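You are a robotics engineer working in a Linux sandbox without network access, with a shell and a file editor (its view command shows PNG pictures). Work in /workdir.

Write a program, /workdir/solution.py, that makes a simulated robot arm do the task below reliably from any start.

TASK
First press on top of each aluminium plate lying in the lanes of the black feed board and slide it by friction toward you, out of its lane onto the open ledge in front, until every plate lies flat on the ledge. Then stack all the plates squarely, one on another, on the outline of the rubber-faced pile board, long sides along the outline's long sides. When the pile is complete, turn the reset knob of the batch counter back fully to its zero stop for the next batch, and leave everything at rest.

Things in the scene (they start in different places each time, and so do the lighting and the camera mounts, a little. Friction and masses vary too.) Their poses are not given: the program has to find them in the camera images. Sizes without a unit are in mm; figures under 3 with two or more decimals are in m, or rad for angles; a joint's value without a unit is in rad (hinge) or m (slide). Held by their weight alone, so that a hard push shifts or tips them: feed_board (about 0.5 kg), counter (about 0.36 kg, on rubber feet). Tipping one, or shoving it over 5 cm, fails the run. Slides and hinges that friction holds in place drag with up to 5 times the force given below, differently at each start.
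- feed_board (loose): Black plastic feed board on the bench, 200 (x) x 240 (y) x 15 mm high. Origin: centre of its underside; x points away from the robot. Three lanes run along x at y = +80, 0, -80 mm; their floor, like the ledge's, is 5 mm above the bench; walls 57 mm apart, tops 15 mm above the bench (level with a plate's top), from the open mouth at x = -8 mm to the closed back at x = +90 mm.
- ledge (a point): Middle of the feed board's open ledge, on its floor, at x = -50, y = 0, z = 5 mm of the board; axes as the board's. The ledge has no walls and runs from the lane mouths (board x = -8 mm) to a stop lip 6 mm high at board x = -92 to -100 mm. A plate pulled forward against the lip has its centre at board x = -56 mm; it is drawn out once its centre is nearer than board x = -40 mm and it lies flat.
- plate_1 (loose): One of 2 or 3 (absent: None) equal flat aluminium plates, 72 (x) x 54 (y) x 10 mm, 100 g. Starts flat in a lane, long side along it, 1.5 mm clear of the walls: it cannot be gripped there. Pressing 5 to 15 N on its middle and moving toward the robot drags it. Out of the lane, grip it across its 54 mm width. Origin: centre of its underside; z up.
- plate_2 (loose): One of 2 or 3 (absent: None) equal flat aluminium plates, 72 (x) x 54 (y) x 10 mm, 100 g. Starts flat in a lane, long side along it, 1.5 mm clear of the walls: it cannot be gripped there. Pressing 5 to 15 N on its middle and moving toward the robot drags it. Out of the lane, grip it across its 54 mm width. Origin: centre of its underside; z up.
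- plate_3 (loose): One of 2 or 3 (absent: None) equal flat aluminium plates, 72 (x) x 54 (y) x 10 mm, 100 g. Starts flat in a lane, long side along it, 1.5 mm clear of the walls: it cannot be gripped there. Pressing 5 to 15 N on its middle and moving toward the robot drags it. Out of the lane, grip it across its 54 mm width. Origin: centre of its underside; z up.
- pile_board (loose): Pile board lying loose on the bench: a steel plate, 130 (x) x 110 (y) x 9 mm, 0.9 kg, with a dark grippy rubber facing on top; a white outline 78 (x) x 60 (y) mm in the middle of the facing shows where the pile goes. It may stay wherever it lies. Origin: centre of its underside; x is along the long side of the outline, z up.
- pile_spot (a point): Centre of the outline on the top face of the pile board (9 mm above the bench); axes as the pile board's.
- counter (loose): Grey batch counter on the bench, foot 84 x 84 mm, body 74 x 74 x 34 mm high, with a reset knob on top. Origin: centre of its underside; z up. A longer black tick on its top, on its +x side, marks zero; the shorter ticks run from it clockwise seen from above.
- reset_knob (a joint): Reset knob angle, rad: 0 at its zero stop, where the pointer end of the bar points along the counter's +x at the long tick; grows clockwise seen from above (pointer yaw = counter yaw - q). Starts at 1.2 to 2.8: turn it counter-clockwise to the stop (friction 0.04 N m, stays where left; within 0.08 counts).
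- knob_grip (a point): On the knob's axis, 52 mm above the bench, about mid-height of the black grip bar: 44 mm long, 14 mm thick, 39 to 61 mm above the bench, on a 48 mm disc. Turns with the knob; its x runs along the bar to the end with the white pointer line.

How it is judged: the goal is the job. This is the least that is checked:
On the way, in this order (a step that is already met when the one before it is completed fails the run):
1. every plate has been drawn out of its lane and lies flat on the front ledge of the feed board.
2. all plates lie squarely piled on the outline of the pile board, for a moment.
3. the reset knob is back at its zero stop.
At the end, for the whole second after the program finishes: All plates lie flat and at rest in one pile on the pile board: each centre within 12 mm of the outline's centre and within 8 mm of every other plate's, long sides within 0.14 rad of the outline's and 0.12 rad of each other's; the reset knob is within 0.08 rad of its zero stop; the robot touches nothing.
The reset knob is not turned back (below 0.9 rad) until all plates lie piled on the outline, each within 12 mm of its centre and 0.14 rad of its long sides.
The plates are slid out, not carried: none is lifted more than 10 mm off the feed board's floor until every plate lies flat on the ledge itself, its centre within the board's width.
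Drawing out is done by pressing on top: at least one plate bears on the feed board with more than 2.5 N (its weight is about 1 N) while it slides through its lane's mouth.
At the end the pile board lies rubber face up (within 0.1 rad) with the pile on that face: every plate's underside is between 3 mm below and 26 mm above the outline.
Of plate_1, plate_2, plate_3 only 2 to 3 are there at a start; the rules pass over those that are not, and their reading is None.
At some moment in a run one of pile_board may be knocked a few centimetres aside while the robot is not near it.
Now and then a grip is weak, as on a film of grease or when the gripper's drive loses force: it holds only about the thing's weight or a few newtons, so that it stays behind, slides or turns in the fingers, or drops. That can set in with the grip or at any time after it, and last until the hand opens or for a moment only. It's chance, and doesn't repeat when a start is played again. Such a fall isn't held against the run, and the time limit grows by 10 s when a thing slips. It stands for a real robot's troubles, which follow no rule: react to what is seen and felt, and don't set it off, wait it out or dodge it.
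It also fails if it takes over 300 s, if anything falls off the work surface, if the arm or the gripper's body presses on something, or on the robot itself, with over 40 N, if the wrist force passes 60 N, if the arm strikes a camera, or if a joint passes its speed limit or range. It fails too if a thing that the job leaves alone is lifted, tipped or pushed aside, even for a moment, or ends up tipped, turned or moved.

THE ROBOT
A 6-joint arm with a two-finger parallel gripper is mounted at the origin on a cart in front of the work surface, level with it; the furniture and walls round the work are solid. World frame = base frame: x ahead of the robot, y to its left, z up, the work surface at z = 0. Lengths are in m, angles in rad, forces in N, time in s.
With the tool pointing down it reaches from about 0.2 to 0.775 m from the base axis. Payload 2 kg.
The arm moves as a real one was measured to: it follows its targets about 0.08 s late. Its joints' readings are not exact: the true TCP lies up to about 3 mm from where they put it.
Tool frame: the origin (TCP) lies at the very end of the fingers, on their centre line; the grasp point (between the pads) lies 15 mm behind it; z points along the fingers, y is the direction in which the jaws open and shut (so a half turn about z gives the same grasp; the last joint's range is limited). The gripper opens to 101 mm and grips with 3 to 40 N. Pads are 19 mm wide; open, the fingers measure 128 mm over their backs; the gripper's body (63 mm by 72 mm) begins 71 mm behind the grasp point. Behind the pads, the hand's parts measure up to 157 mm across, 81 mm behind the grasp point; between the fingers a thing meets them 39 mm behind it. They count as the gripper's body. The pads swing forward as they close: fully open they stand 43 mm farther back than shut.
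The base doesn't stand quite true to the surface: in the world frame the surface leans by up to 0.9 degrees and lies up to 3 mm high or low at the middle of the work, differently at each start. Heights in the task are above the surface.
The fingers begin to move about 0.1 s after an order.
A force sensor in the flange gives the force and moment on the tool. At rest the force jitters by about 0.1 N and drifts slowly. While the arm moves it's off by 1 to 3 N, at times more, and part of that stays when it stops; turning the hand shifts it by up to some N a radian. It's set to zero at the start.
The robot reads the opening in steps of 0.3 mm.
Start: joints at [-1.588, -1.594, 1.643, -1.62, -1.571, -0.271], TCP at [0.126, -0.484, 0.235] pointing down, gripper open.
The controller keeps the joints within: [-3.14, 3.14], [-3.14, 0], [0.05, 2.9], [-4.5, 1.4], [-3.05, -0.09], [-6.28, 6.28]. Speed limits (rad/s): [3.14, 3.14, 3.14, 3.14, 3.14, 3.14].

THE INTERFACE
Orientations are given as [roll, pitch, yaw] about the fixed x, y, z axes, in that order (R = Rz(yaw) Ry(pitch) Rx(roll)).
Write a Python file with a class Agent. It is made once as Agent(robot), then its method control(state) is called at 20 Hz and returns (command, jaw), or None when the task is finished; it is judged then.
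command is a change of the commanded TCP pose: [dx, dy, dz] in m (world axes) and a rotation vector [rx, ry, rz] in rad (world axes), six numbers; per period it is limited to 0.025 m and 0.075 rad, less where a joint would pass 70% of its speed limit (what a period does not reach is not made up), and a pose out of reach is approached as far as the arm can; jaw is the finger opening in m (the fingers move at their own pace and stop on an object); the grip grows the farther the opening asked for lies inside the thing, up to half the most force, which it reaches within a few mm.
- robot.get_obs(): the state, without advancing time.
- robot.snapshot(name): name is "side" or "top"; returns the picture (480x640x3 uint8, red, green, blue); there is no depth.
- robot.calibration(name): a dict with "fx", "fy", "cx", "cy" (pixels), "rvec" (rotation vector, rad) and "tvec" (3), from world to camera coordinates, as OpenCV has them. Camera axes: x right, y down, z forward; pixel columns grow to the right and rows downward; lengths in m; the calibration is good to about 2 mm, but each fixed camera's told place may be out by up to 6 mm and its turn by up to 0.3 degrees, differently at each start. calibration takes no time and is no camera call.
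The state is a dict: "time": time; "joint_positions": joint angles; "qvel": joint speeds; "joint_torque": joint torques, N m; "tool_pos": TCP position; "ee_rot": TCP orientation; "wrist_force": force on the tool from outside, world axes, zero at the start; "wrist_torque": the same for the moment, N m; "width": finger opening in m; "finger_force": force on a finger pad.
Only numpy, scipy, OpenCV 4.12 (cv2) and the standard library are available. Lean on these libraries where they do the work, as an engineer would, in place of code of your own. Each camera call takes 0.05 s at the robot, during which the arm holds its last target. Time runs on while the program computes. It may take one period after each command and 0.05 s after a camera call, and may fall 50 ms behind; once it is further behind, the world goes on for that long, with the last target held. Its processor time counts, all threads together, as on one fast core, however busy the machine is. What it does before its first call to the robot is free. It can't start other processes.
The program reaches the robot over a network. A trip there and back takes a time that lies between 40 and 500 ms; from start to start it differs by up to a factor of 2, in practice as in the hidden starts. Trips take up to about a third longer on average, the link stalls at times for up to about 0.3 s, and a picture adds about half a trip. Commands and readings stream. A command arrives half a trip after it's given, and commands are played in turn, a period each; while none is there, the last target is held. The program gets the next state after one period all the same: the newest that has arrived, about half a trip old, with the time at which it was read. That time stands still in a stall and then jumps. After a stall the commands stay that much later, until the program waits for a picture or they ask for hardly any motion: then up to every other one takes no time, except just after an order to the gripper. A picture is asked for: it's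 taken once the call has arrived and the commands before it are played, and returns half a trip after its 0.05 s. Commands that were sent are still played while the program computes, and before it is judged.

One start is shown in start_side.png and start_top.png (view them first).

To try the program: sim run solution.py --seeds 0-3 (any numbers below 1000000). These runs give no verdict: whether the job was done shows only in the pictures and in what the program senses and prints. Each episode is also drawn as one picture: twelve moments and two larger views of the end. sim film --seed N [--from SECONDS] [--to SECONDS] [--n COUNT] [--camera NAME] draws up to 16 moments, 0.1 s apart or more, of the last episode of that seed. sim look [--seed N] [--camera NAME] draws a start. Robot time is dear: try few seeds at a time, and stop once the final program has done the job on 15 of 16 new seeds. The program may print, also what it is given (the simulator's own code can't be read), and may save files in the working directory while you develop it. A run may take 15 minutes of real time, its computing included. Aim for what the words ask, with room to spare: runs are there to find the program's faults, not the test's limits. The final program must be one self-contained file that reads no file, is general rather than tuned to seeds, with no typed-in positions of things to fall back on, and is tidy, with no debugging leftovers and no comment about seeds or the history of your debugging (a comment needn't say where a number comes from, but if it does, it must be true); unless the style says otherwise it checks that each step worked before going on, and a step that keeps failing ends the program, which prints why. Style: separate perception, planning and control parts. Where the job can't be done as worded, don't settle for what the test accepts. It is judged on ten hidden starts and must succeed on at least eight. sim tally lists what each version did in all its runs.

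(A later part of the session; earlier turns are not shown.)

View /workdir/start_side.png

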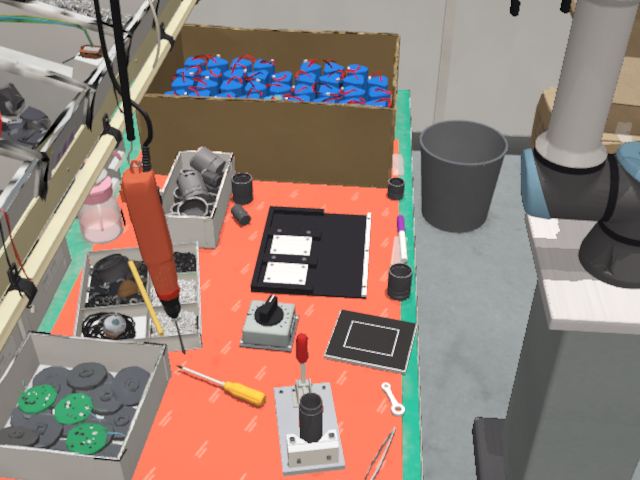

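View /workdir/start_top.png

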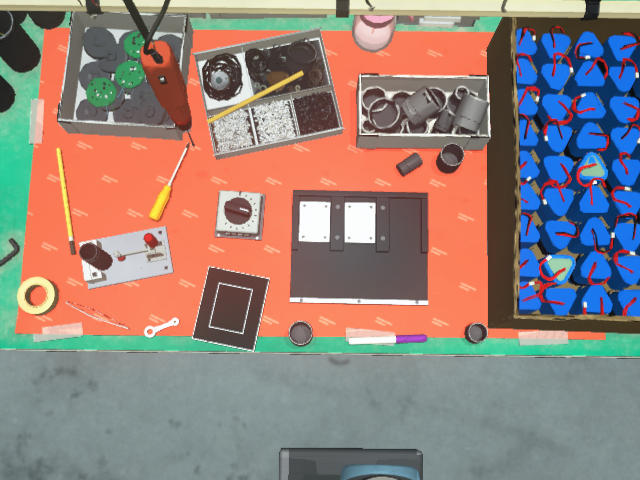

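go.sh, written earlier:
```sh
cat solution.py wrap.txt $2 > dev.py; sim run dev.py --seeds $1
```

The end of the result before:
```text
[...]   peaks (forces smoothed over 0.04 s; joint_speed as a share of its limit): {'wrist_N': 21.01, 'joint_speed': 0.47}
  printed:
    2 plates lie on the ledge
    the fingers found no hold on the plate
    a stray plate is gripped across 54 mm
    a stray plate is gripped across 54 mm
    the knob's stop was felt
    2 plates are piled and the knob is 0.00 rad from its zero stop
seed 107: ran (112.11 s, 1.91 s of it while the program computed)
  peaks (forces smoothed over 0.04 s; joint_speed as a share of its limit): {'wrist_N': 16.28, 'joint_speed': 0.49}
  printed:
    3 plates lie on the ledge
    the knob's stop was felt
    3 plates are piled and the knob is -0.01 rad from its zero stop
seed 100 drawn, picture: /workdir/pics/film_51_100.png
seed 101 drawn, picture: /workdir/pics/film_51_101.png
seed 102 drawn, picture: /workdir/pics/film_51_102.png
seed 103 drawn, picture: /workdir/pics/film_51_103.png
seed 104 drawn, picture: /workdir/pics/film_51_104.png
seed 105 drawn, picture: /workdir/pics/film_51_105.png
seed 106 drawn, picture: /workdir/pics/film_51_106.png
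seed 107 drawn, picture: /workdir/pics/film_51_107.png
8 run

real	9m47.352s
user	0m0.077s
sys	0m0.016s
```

```bash
cd /workdir; cat > ends.py <<'E'
import sys,cv2,numpy as np
o=[]
for f in sys.argv[1:]:
    im=cv2.imread(f); c=np.hstack([im[800:1030,120:460],im[830:1060,760:1040]]); c=cv2.resize(c,None,fx=1.5,fy=1.5,interpolation=cv2.INTER_CUBIC)
    cv2.putText(c,f.split('_')[-1][:-4],(5,25),0,.9,(0,255,255),2);o.append(c)
if len(o)%2:o.append(o[0]*0)
cv2.imwrite('m.png',np.vstack([np.hstack(o[i:i+2]) for i in range(0,len(o),2)]))
E
python3 ends.py pics/film_51_10*.png
```

View /workdir/m.png

View /workdir/pics/film_51_105.png

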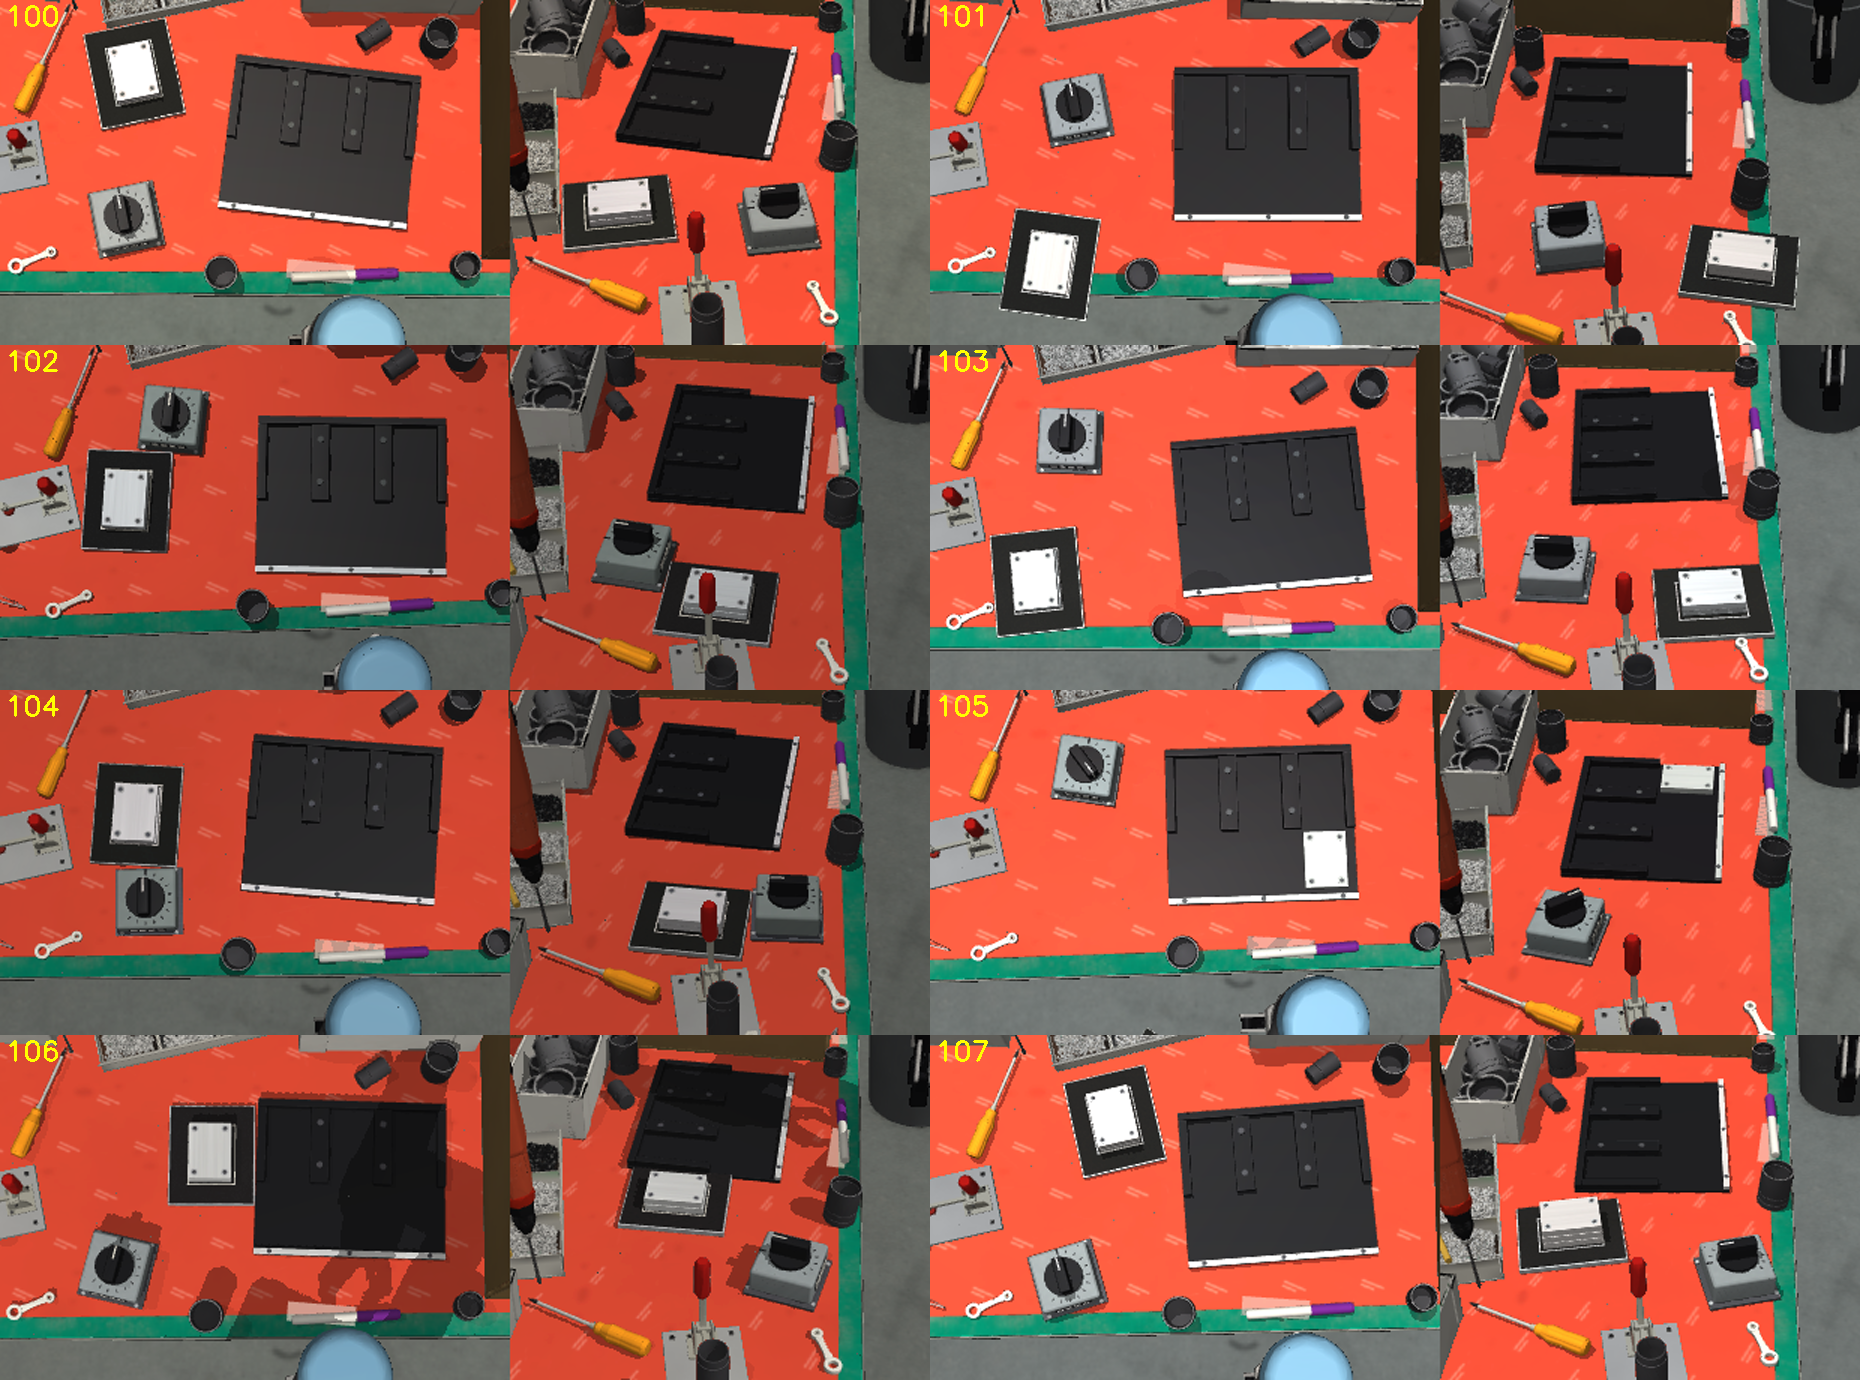

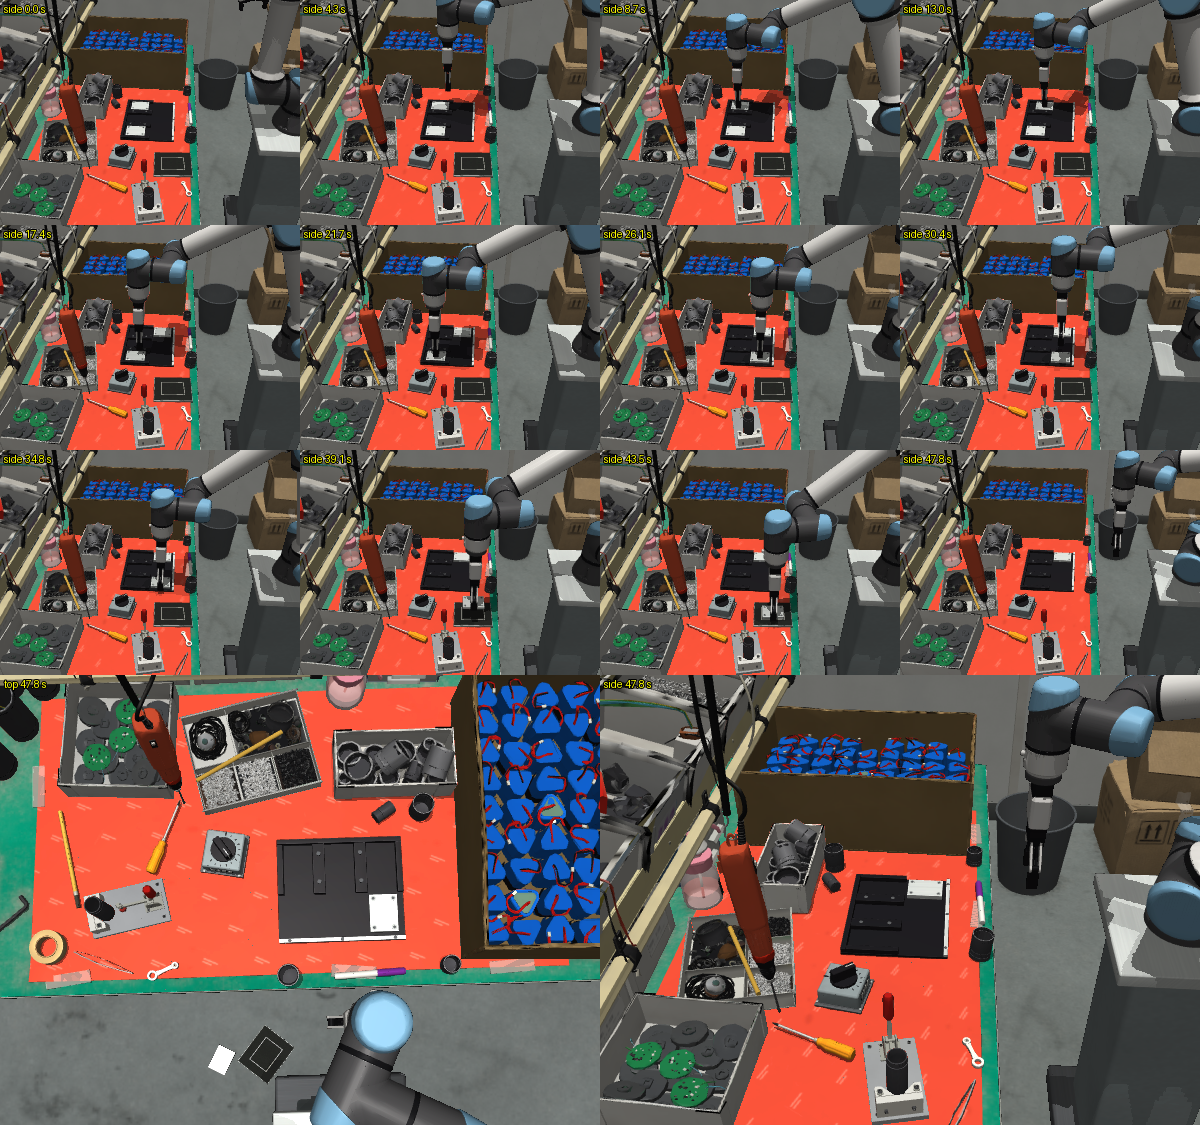

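```bash
cd /workdir; sim film --seed 105 --from 43.6 --to 46.6 --n 16 --camera side; sim film --seed 102 --n 16 --camera top; sim film --seed 106 --from 25 --to 100 --n 16 --camera top; ls -t pics | head -3
```

```text
picture: /workdir/pics/part_1_105.png
picture: /workdir/pics/part_2_102.png
picture: /workdir/pics/part_3_106.png
part_3_106.png
part_2_102.png
part_1_105.png
```

View /workdir/pics/part_1_105.png

View /workdir/pics/part_2_102.png

View /workdir/pics/part_3_106.png

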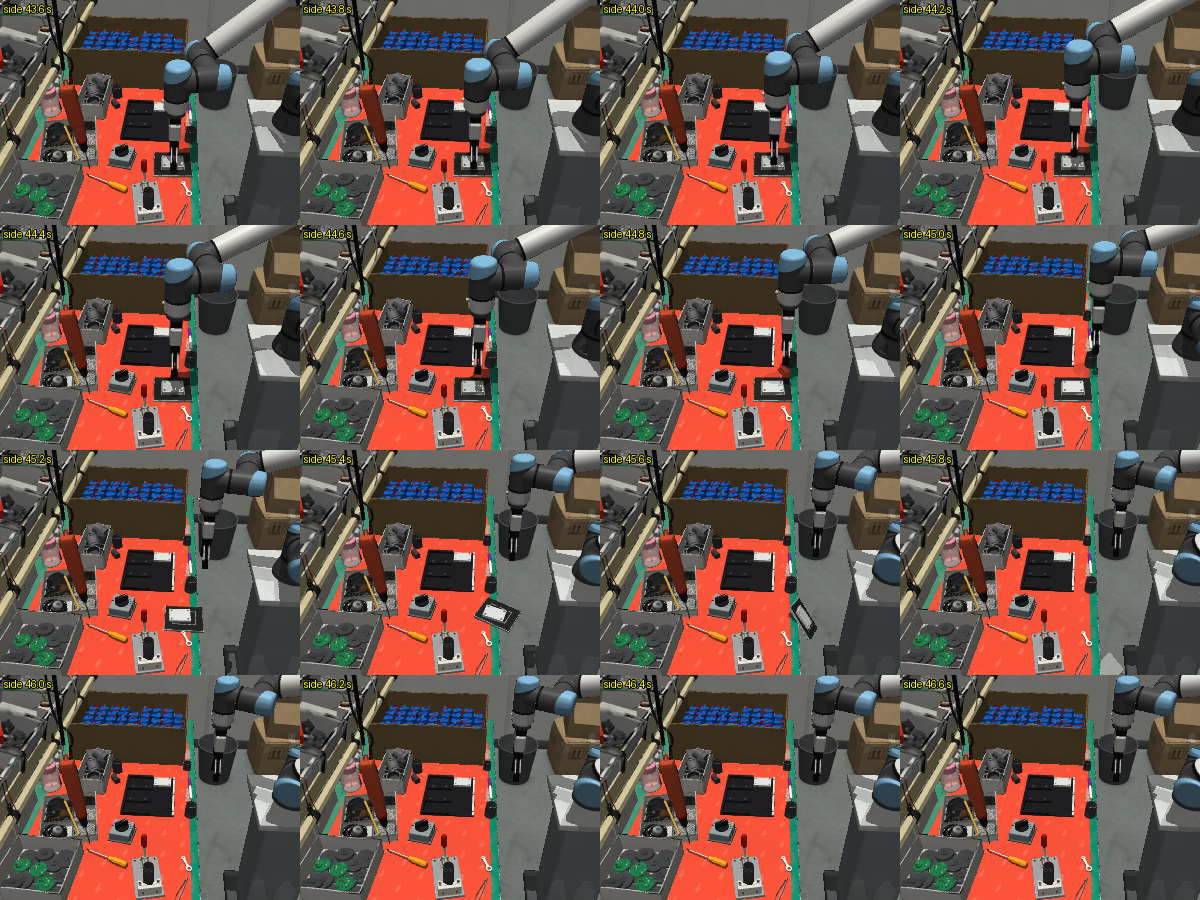

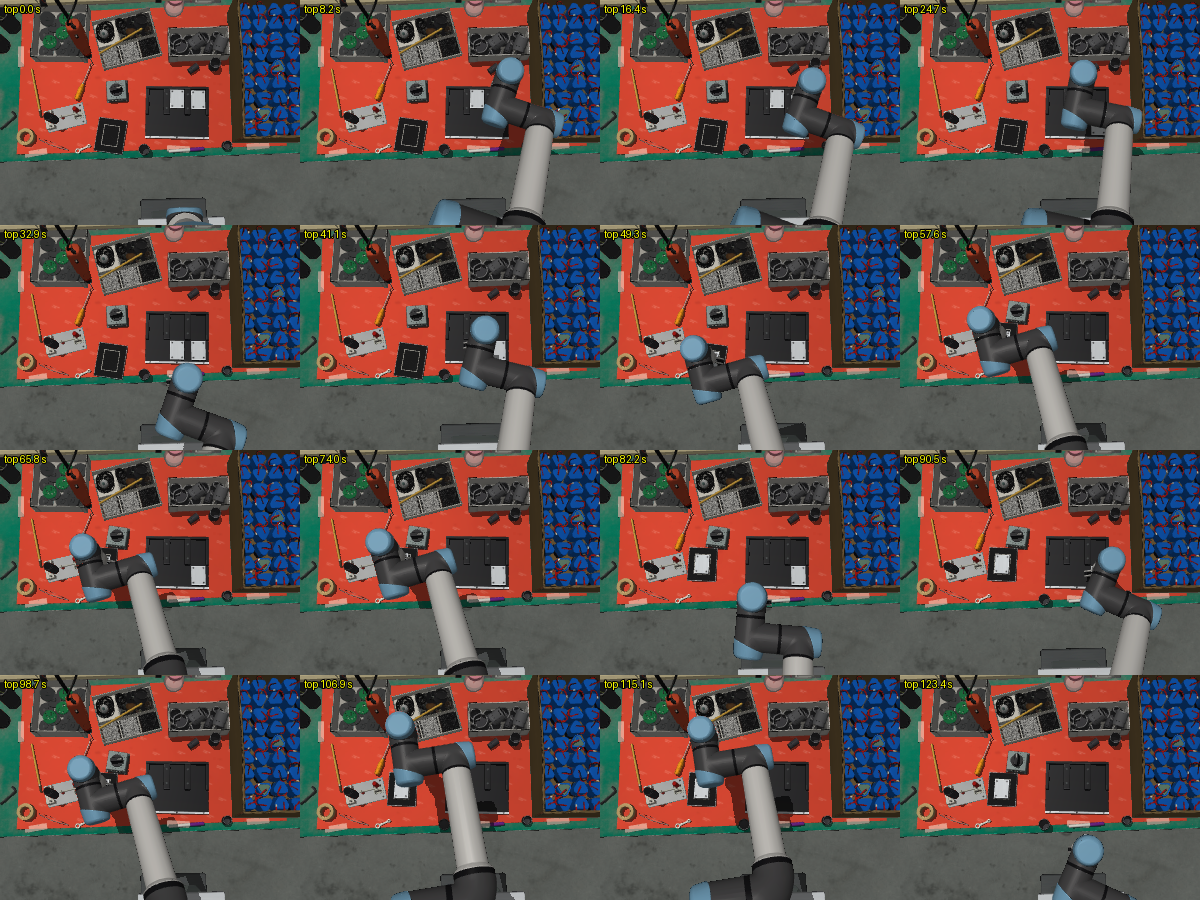

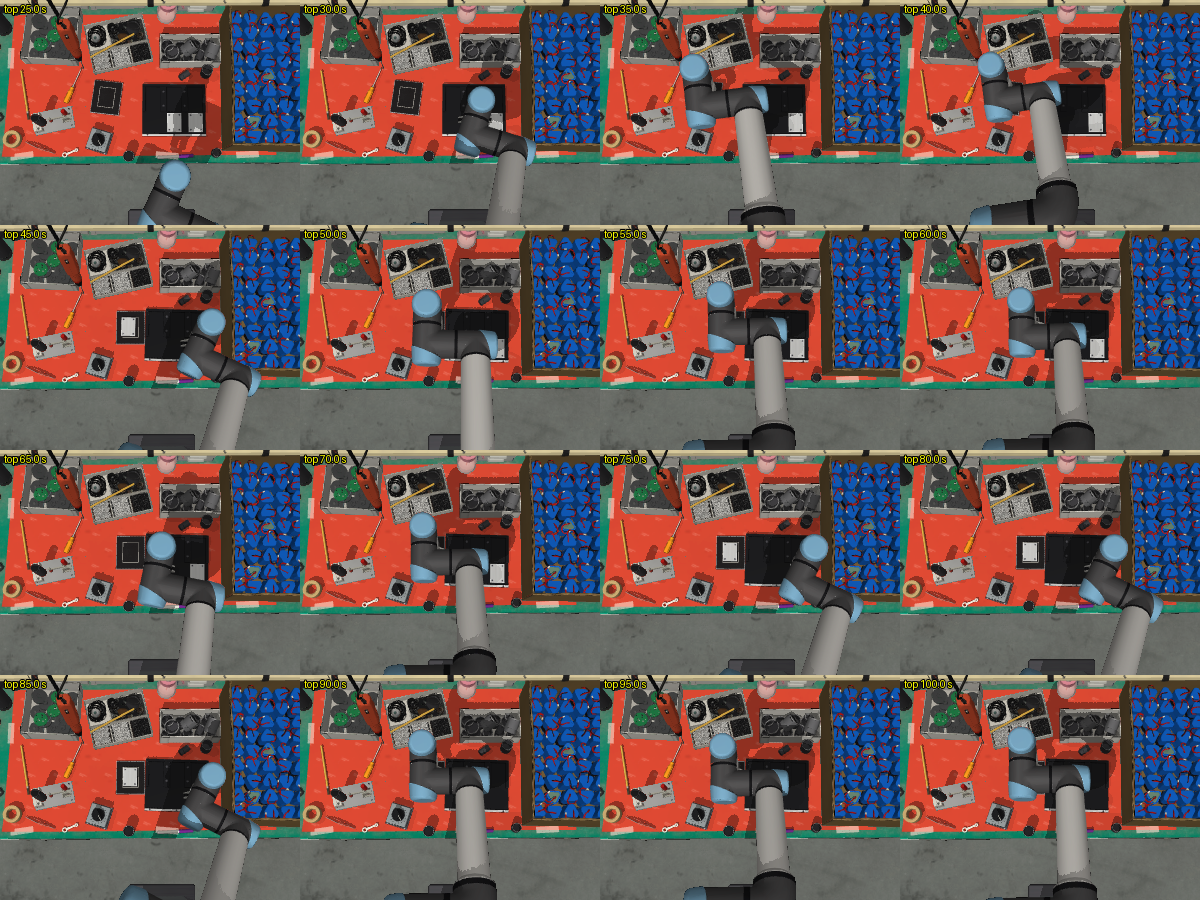

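```bash
cd /workdir; sim run solution.py --seeds 108-115 | tee run2.log; python3 ends.py $(grep -o '/workdir/pics/film[^ ]*png' run2.log)
```

View /workdir/m.png

```text
seed 108: ran (77.21 s, 1.88 s of it while the program computed)
  peaks (forces smoothed over 0.04 s; joint_speed as a share of its limit): {'wrist_N': 15.78, 'joint_speed': 0.48}
  printed:
    2 plates lie on the ledge
    the knob's stop was felt
    2 plates are piled and the knob is 0.00 rad from its zero stop
seed 109: ran (114.51 s, 2.26 s of it while the program computed)
  peaks (forces smoothed over 0.04 s; joint_speed as a share of its limit): {'wrist_N': 15.28, 'joint_speed': 0.51}
  printed:
    3 plates lie on the ledge
    the knob's stop was felt
    3 plates are piled and the knob is -0.04 rad from its zero stop
seed 110: ran (80.68 s, 1.74 s of it while the program computed)
  peaks (forces smoothed over 0.04 s; joint_speed as a share of its limit): {'wrist_N': 25.28, 'joint_speed': 0.48}
  printed:
    2 plates lie on the ledge
    the knob's stop was felt
    2 plates are piled and the knob is 0.00 rad from its zero stop
seed 111: ran (114.88 s, 2.29 s of it while the program computed)
  peaks (forces smoothed over 0.04 s; joint_speed as a share of its limit): {'wrist_N': 22.28, 'joint_speed': 0.55}
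  printed:
    3 plates lie on the ledge
    the knob's stop was felt
    3 plates are piled and the knob is 0.02 rad from its zero stop
seed 112: ran (110.53 s, 2.08 s of it while the program computed)
  peaks (forces smoothed over 0.04 s; joint_speed as a share of its limit): {'wrist_N': 19.42, 'joint_speed': 0.48}
  printed:
    3 plates lie on the ledge
    the knob's stop was felt
    3 plates are piled and the knob is -0.05 rad from its zero stop
seed 113: ran (79.81 s, 2.27 s of it while the program computed)
  peaks (forces smoothed over 0.04 s; joint_speed as a share of its limit): {'wrist_N': 19.07, 'joint_speed': 0.47}
  printed:
    2 plates lie on the ledge
    the knob's stop was felt
    2 plates are piled and the knob is 0.00 rad from its zero stop
seed 114: ran (106.62 s, 2.28 s of it while the program computed)
  peaks (forces smoothed over 0.04 s; joint_speed as a share of its limit): {'wrist_N': 16.39, 'joint_speed': 0.55}
  printed:
    2 plates lie on the ledge
    a stray plate is gripped across 54 mm
    the knob's stop was felt
    2 plates are piled and the knob is -0.02 rad from its zero stop
seed 115: ran (152.63 s, 2.38 s of it while the program computed)
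  peaks (forces smoothed over 0.04 s; joint_speed as a share of its limit): {'wrist_N': 17.84, 'joint_speed': 0.54}
  printed:
    3 plates lie on the ledge
    the plate slipped out of the fingers
    a stray plate is gripped across 54 mm
    the plate slipped out of the fingers
    a stray plate is gripped across 54 mm
    the knob's stop was felt
    3 plates are piled and the knob is -0.01 rad from its zero stop
seed 108 drawn, picture: /workdir/pics/film_59_108.png
seed 109 drawn, picture: /workdir/pics/film_59_109.png
seed 110 drawn, picture: /workdir/pics/film_59_110.png
seed 111 drawn, picture: /workdir/pics/film_59_111.png
seed 112 drawn, picture: /workdir/pics/film_59_112.png
seed 113 drawn, picture: /workdir/pics/film_59_113.png
seed 114 drawn, picture: /workdir/pics/film_59_114.png
seed 115 drawn, picture: /workdir/pics/film_59_115.png
8 run
```

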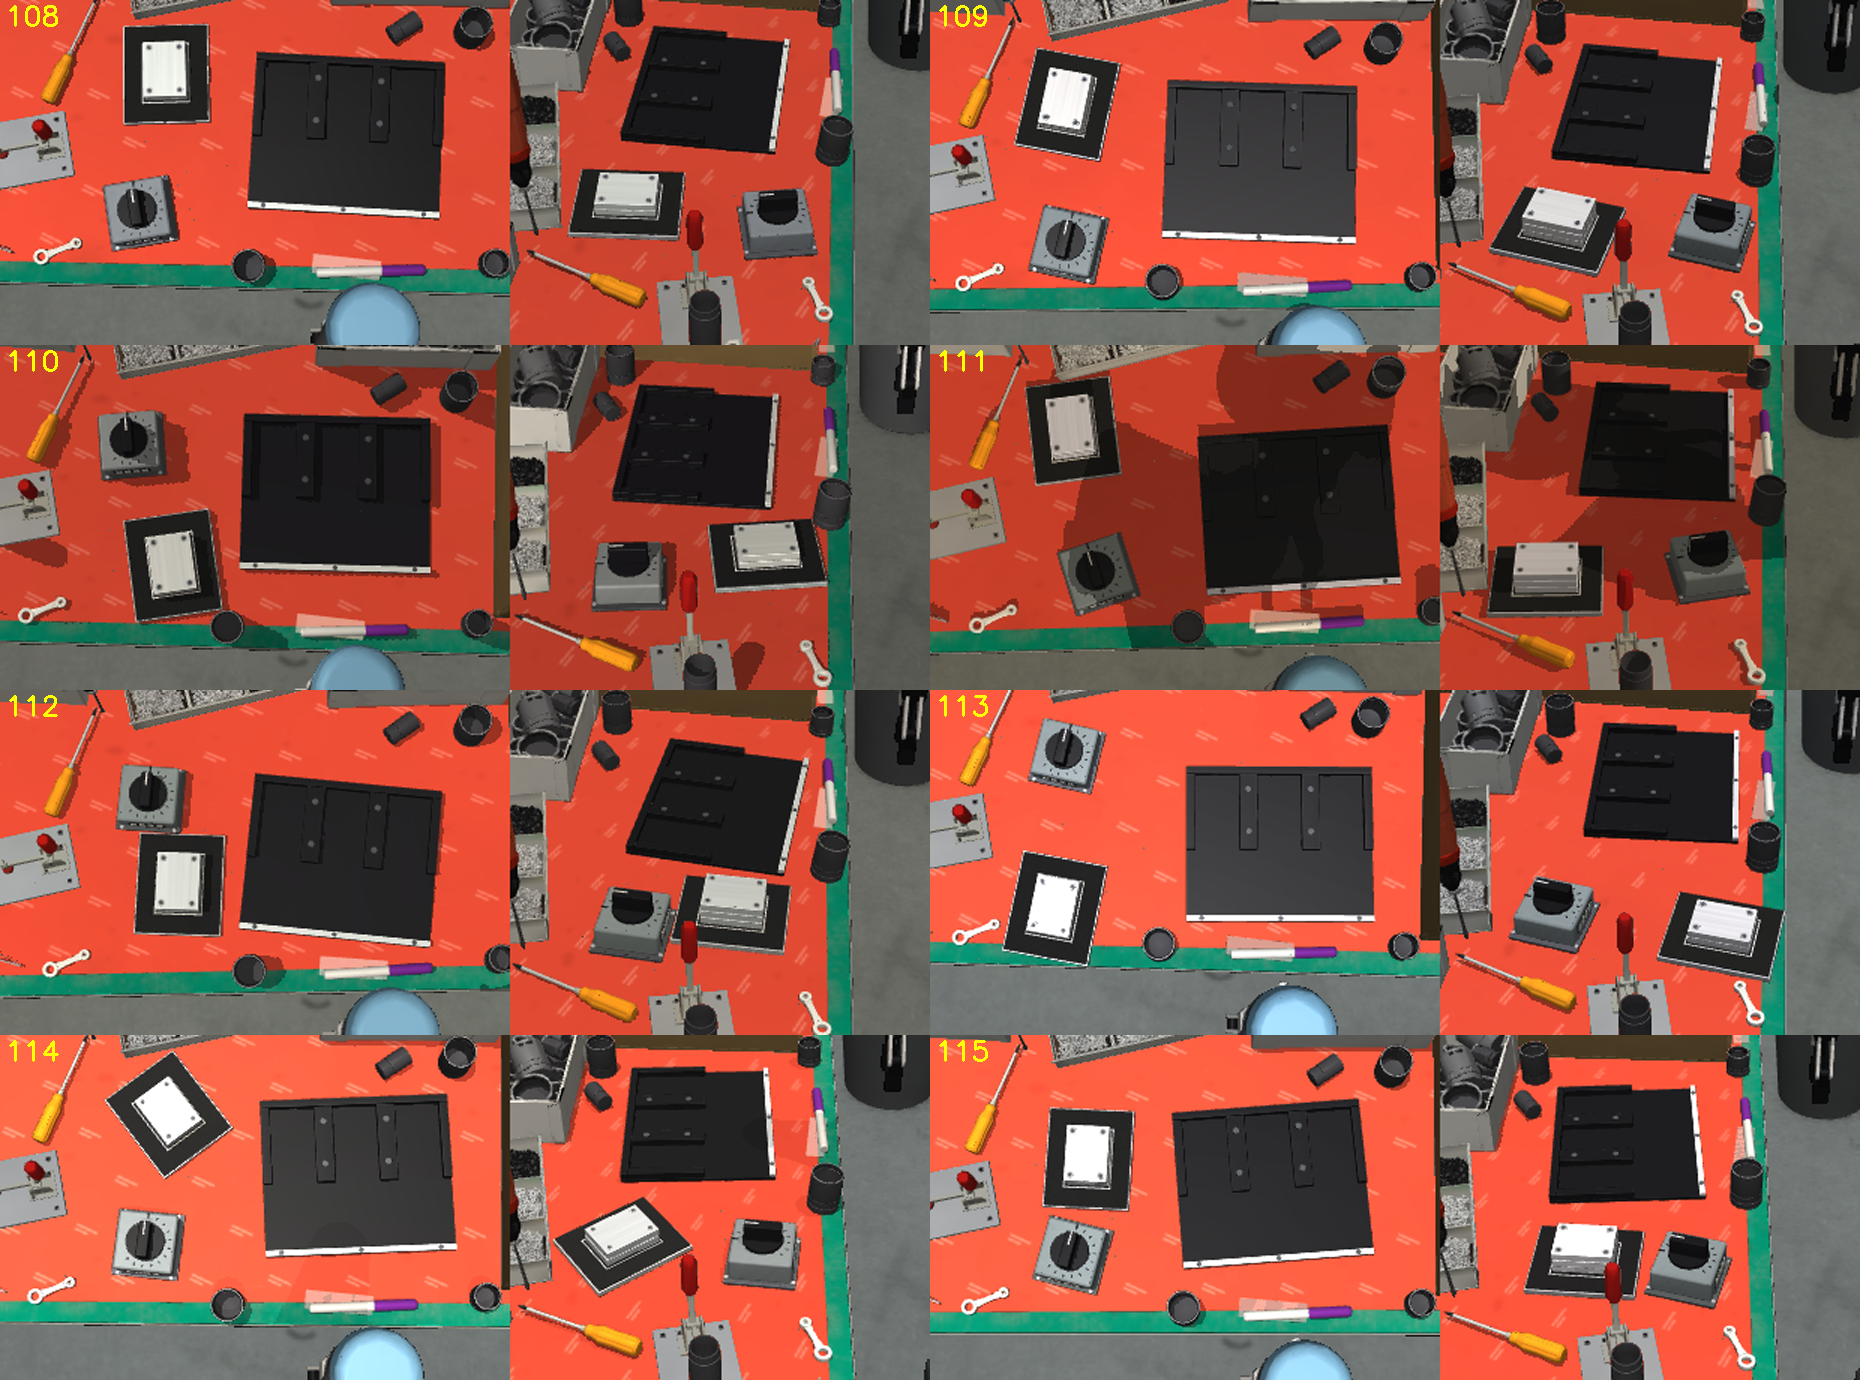

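```bash
cd /workdir; sim film --seed 110 --from 0 --to 80.6 --n 2 --camera top; python3 - <<'E'
import cv2,glob,os
f=max(glob.glob('pics/part_*_110.png'),key=os.path.getmtime);im=cv2.imread(f);print(im.shape)
cv2.imwrite('z.png',cv2.resize(im,None,fx=1800/im.shape[1],fy=1800/im.shape[1],interpolation=cv2.INTER_CUBIC))
E
mkdir -p dev; mv cap.* e1.* t?.py p1.py u.py ed.py ends.py show.py wrap.txt drop.txt go.sh dev.py run2.log data logs r0.png r15.png m.png dev/; rm -rf __pycache__; grep -n -i -E 'seed|open\(|pickle|debug' solution.py; sim tally | tail -15; ls
```

View /workdir/z.png

```text
picture: /workdir/pics/part_4_110.png
(450, 1200, 3)
version 1, cap.py: 2 runs, on seeds 0-1; peak wrist force 0 N, highest fall 0 mm, largest shift of a thing to be left alone 0 mm
version 2, cap.py: 20 runs, on seeds 0-19; peak wrist force 0 N, highest fall 0 mm, largest shift of a thing to be left alone 0 mm
version 3, e1.py: 1 runs, on seeds 0; peak wrist force 45 N, highest fall 0 mm, largest shift of a thing to be left alone 11 mm
version 4, dev.py: 1 runs, on seeds 0; peak wrist force 16 N, highest fall 600 mm, largest shift of a thing to be left alone 830 mm
version 5, dev.py: 4 runs, on seeds 0-3; peak wrist force 20 N, highest fall 594 mm, largest shift of a thing to be left alone 832 mm
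version 6, dev.py: 4 runs, on seeds 2-5; peak wrist force 22 N, highest fall 0 mm, largest shift of a thing to be left alone 0 mm
version 7, dev.py: 4 runs, on seeds 7-10; peak wrist force 33 N, highest fall 53 mm, largest shift of a thing to be left alone 3 mm
version 8, dev.py: 4 runs, on seeds 7-10; peak wrist force 19 N, highest fall 55 mm, largest shift of a thing to be left alone 3 mm
version 9, dev.py: 3 runs, on seeds 9-11; peak wrist force 19 N, highest fall 60 mm, largest shift of a thing to be left alone 3 mm
version 10, solution.py as it stands: 16 runs, on seeds 100-115; peak wrist force 25 N, highest fall 778 mm, largest shift of a thing to be left alone 11 mm
dev
pics
solution.py
start_side.png
start_top.png
z.png
```

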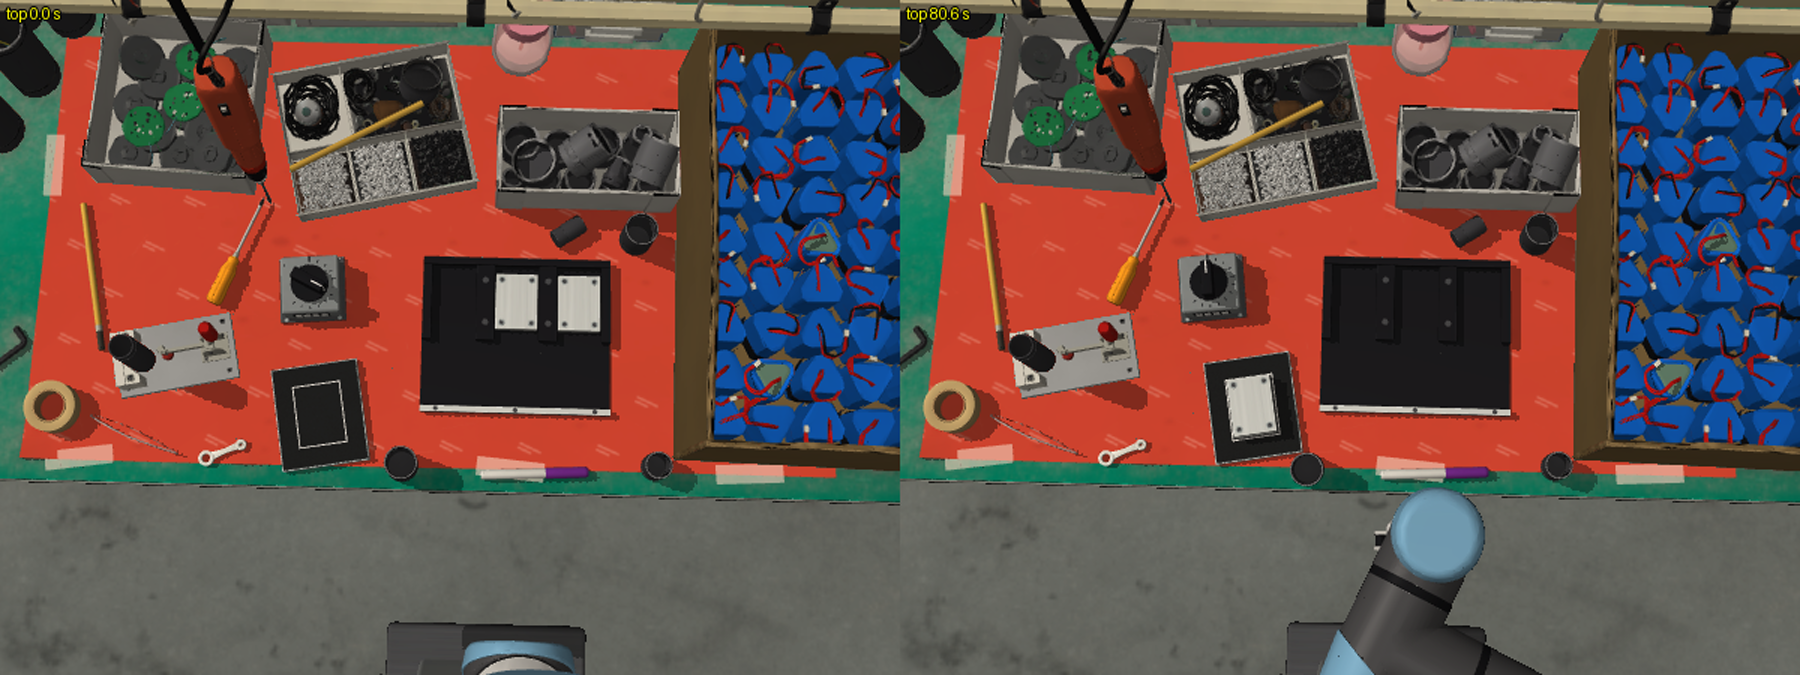

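```bash
cd /workdir; rm z.png; python3 -c "import ast;ast.parse(open('solution.py').read());print('ok')"; ls
```

```text
ok
dev
pics
solution.py
start_side.png
start_top.png
```

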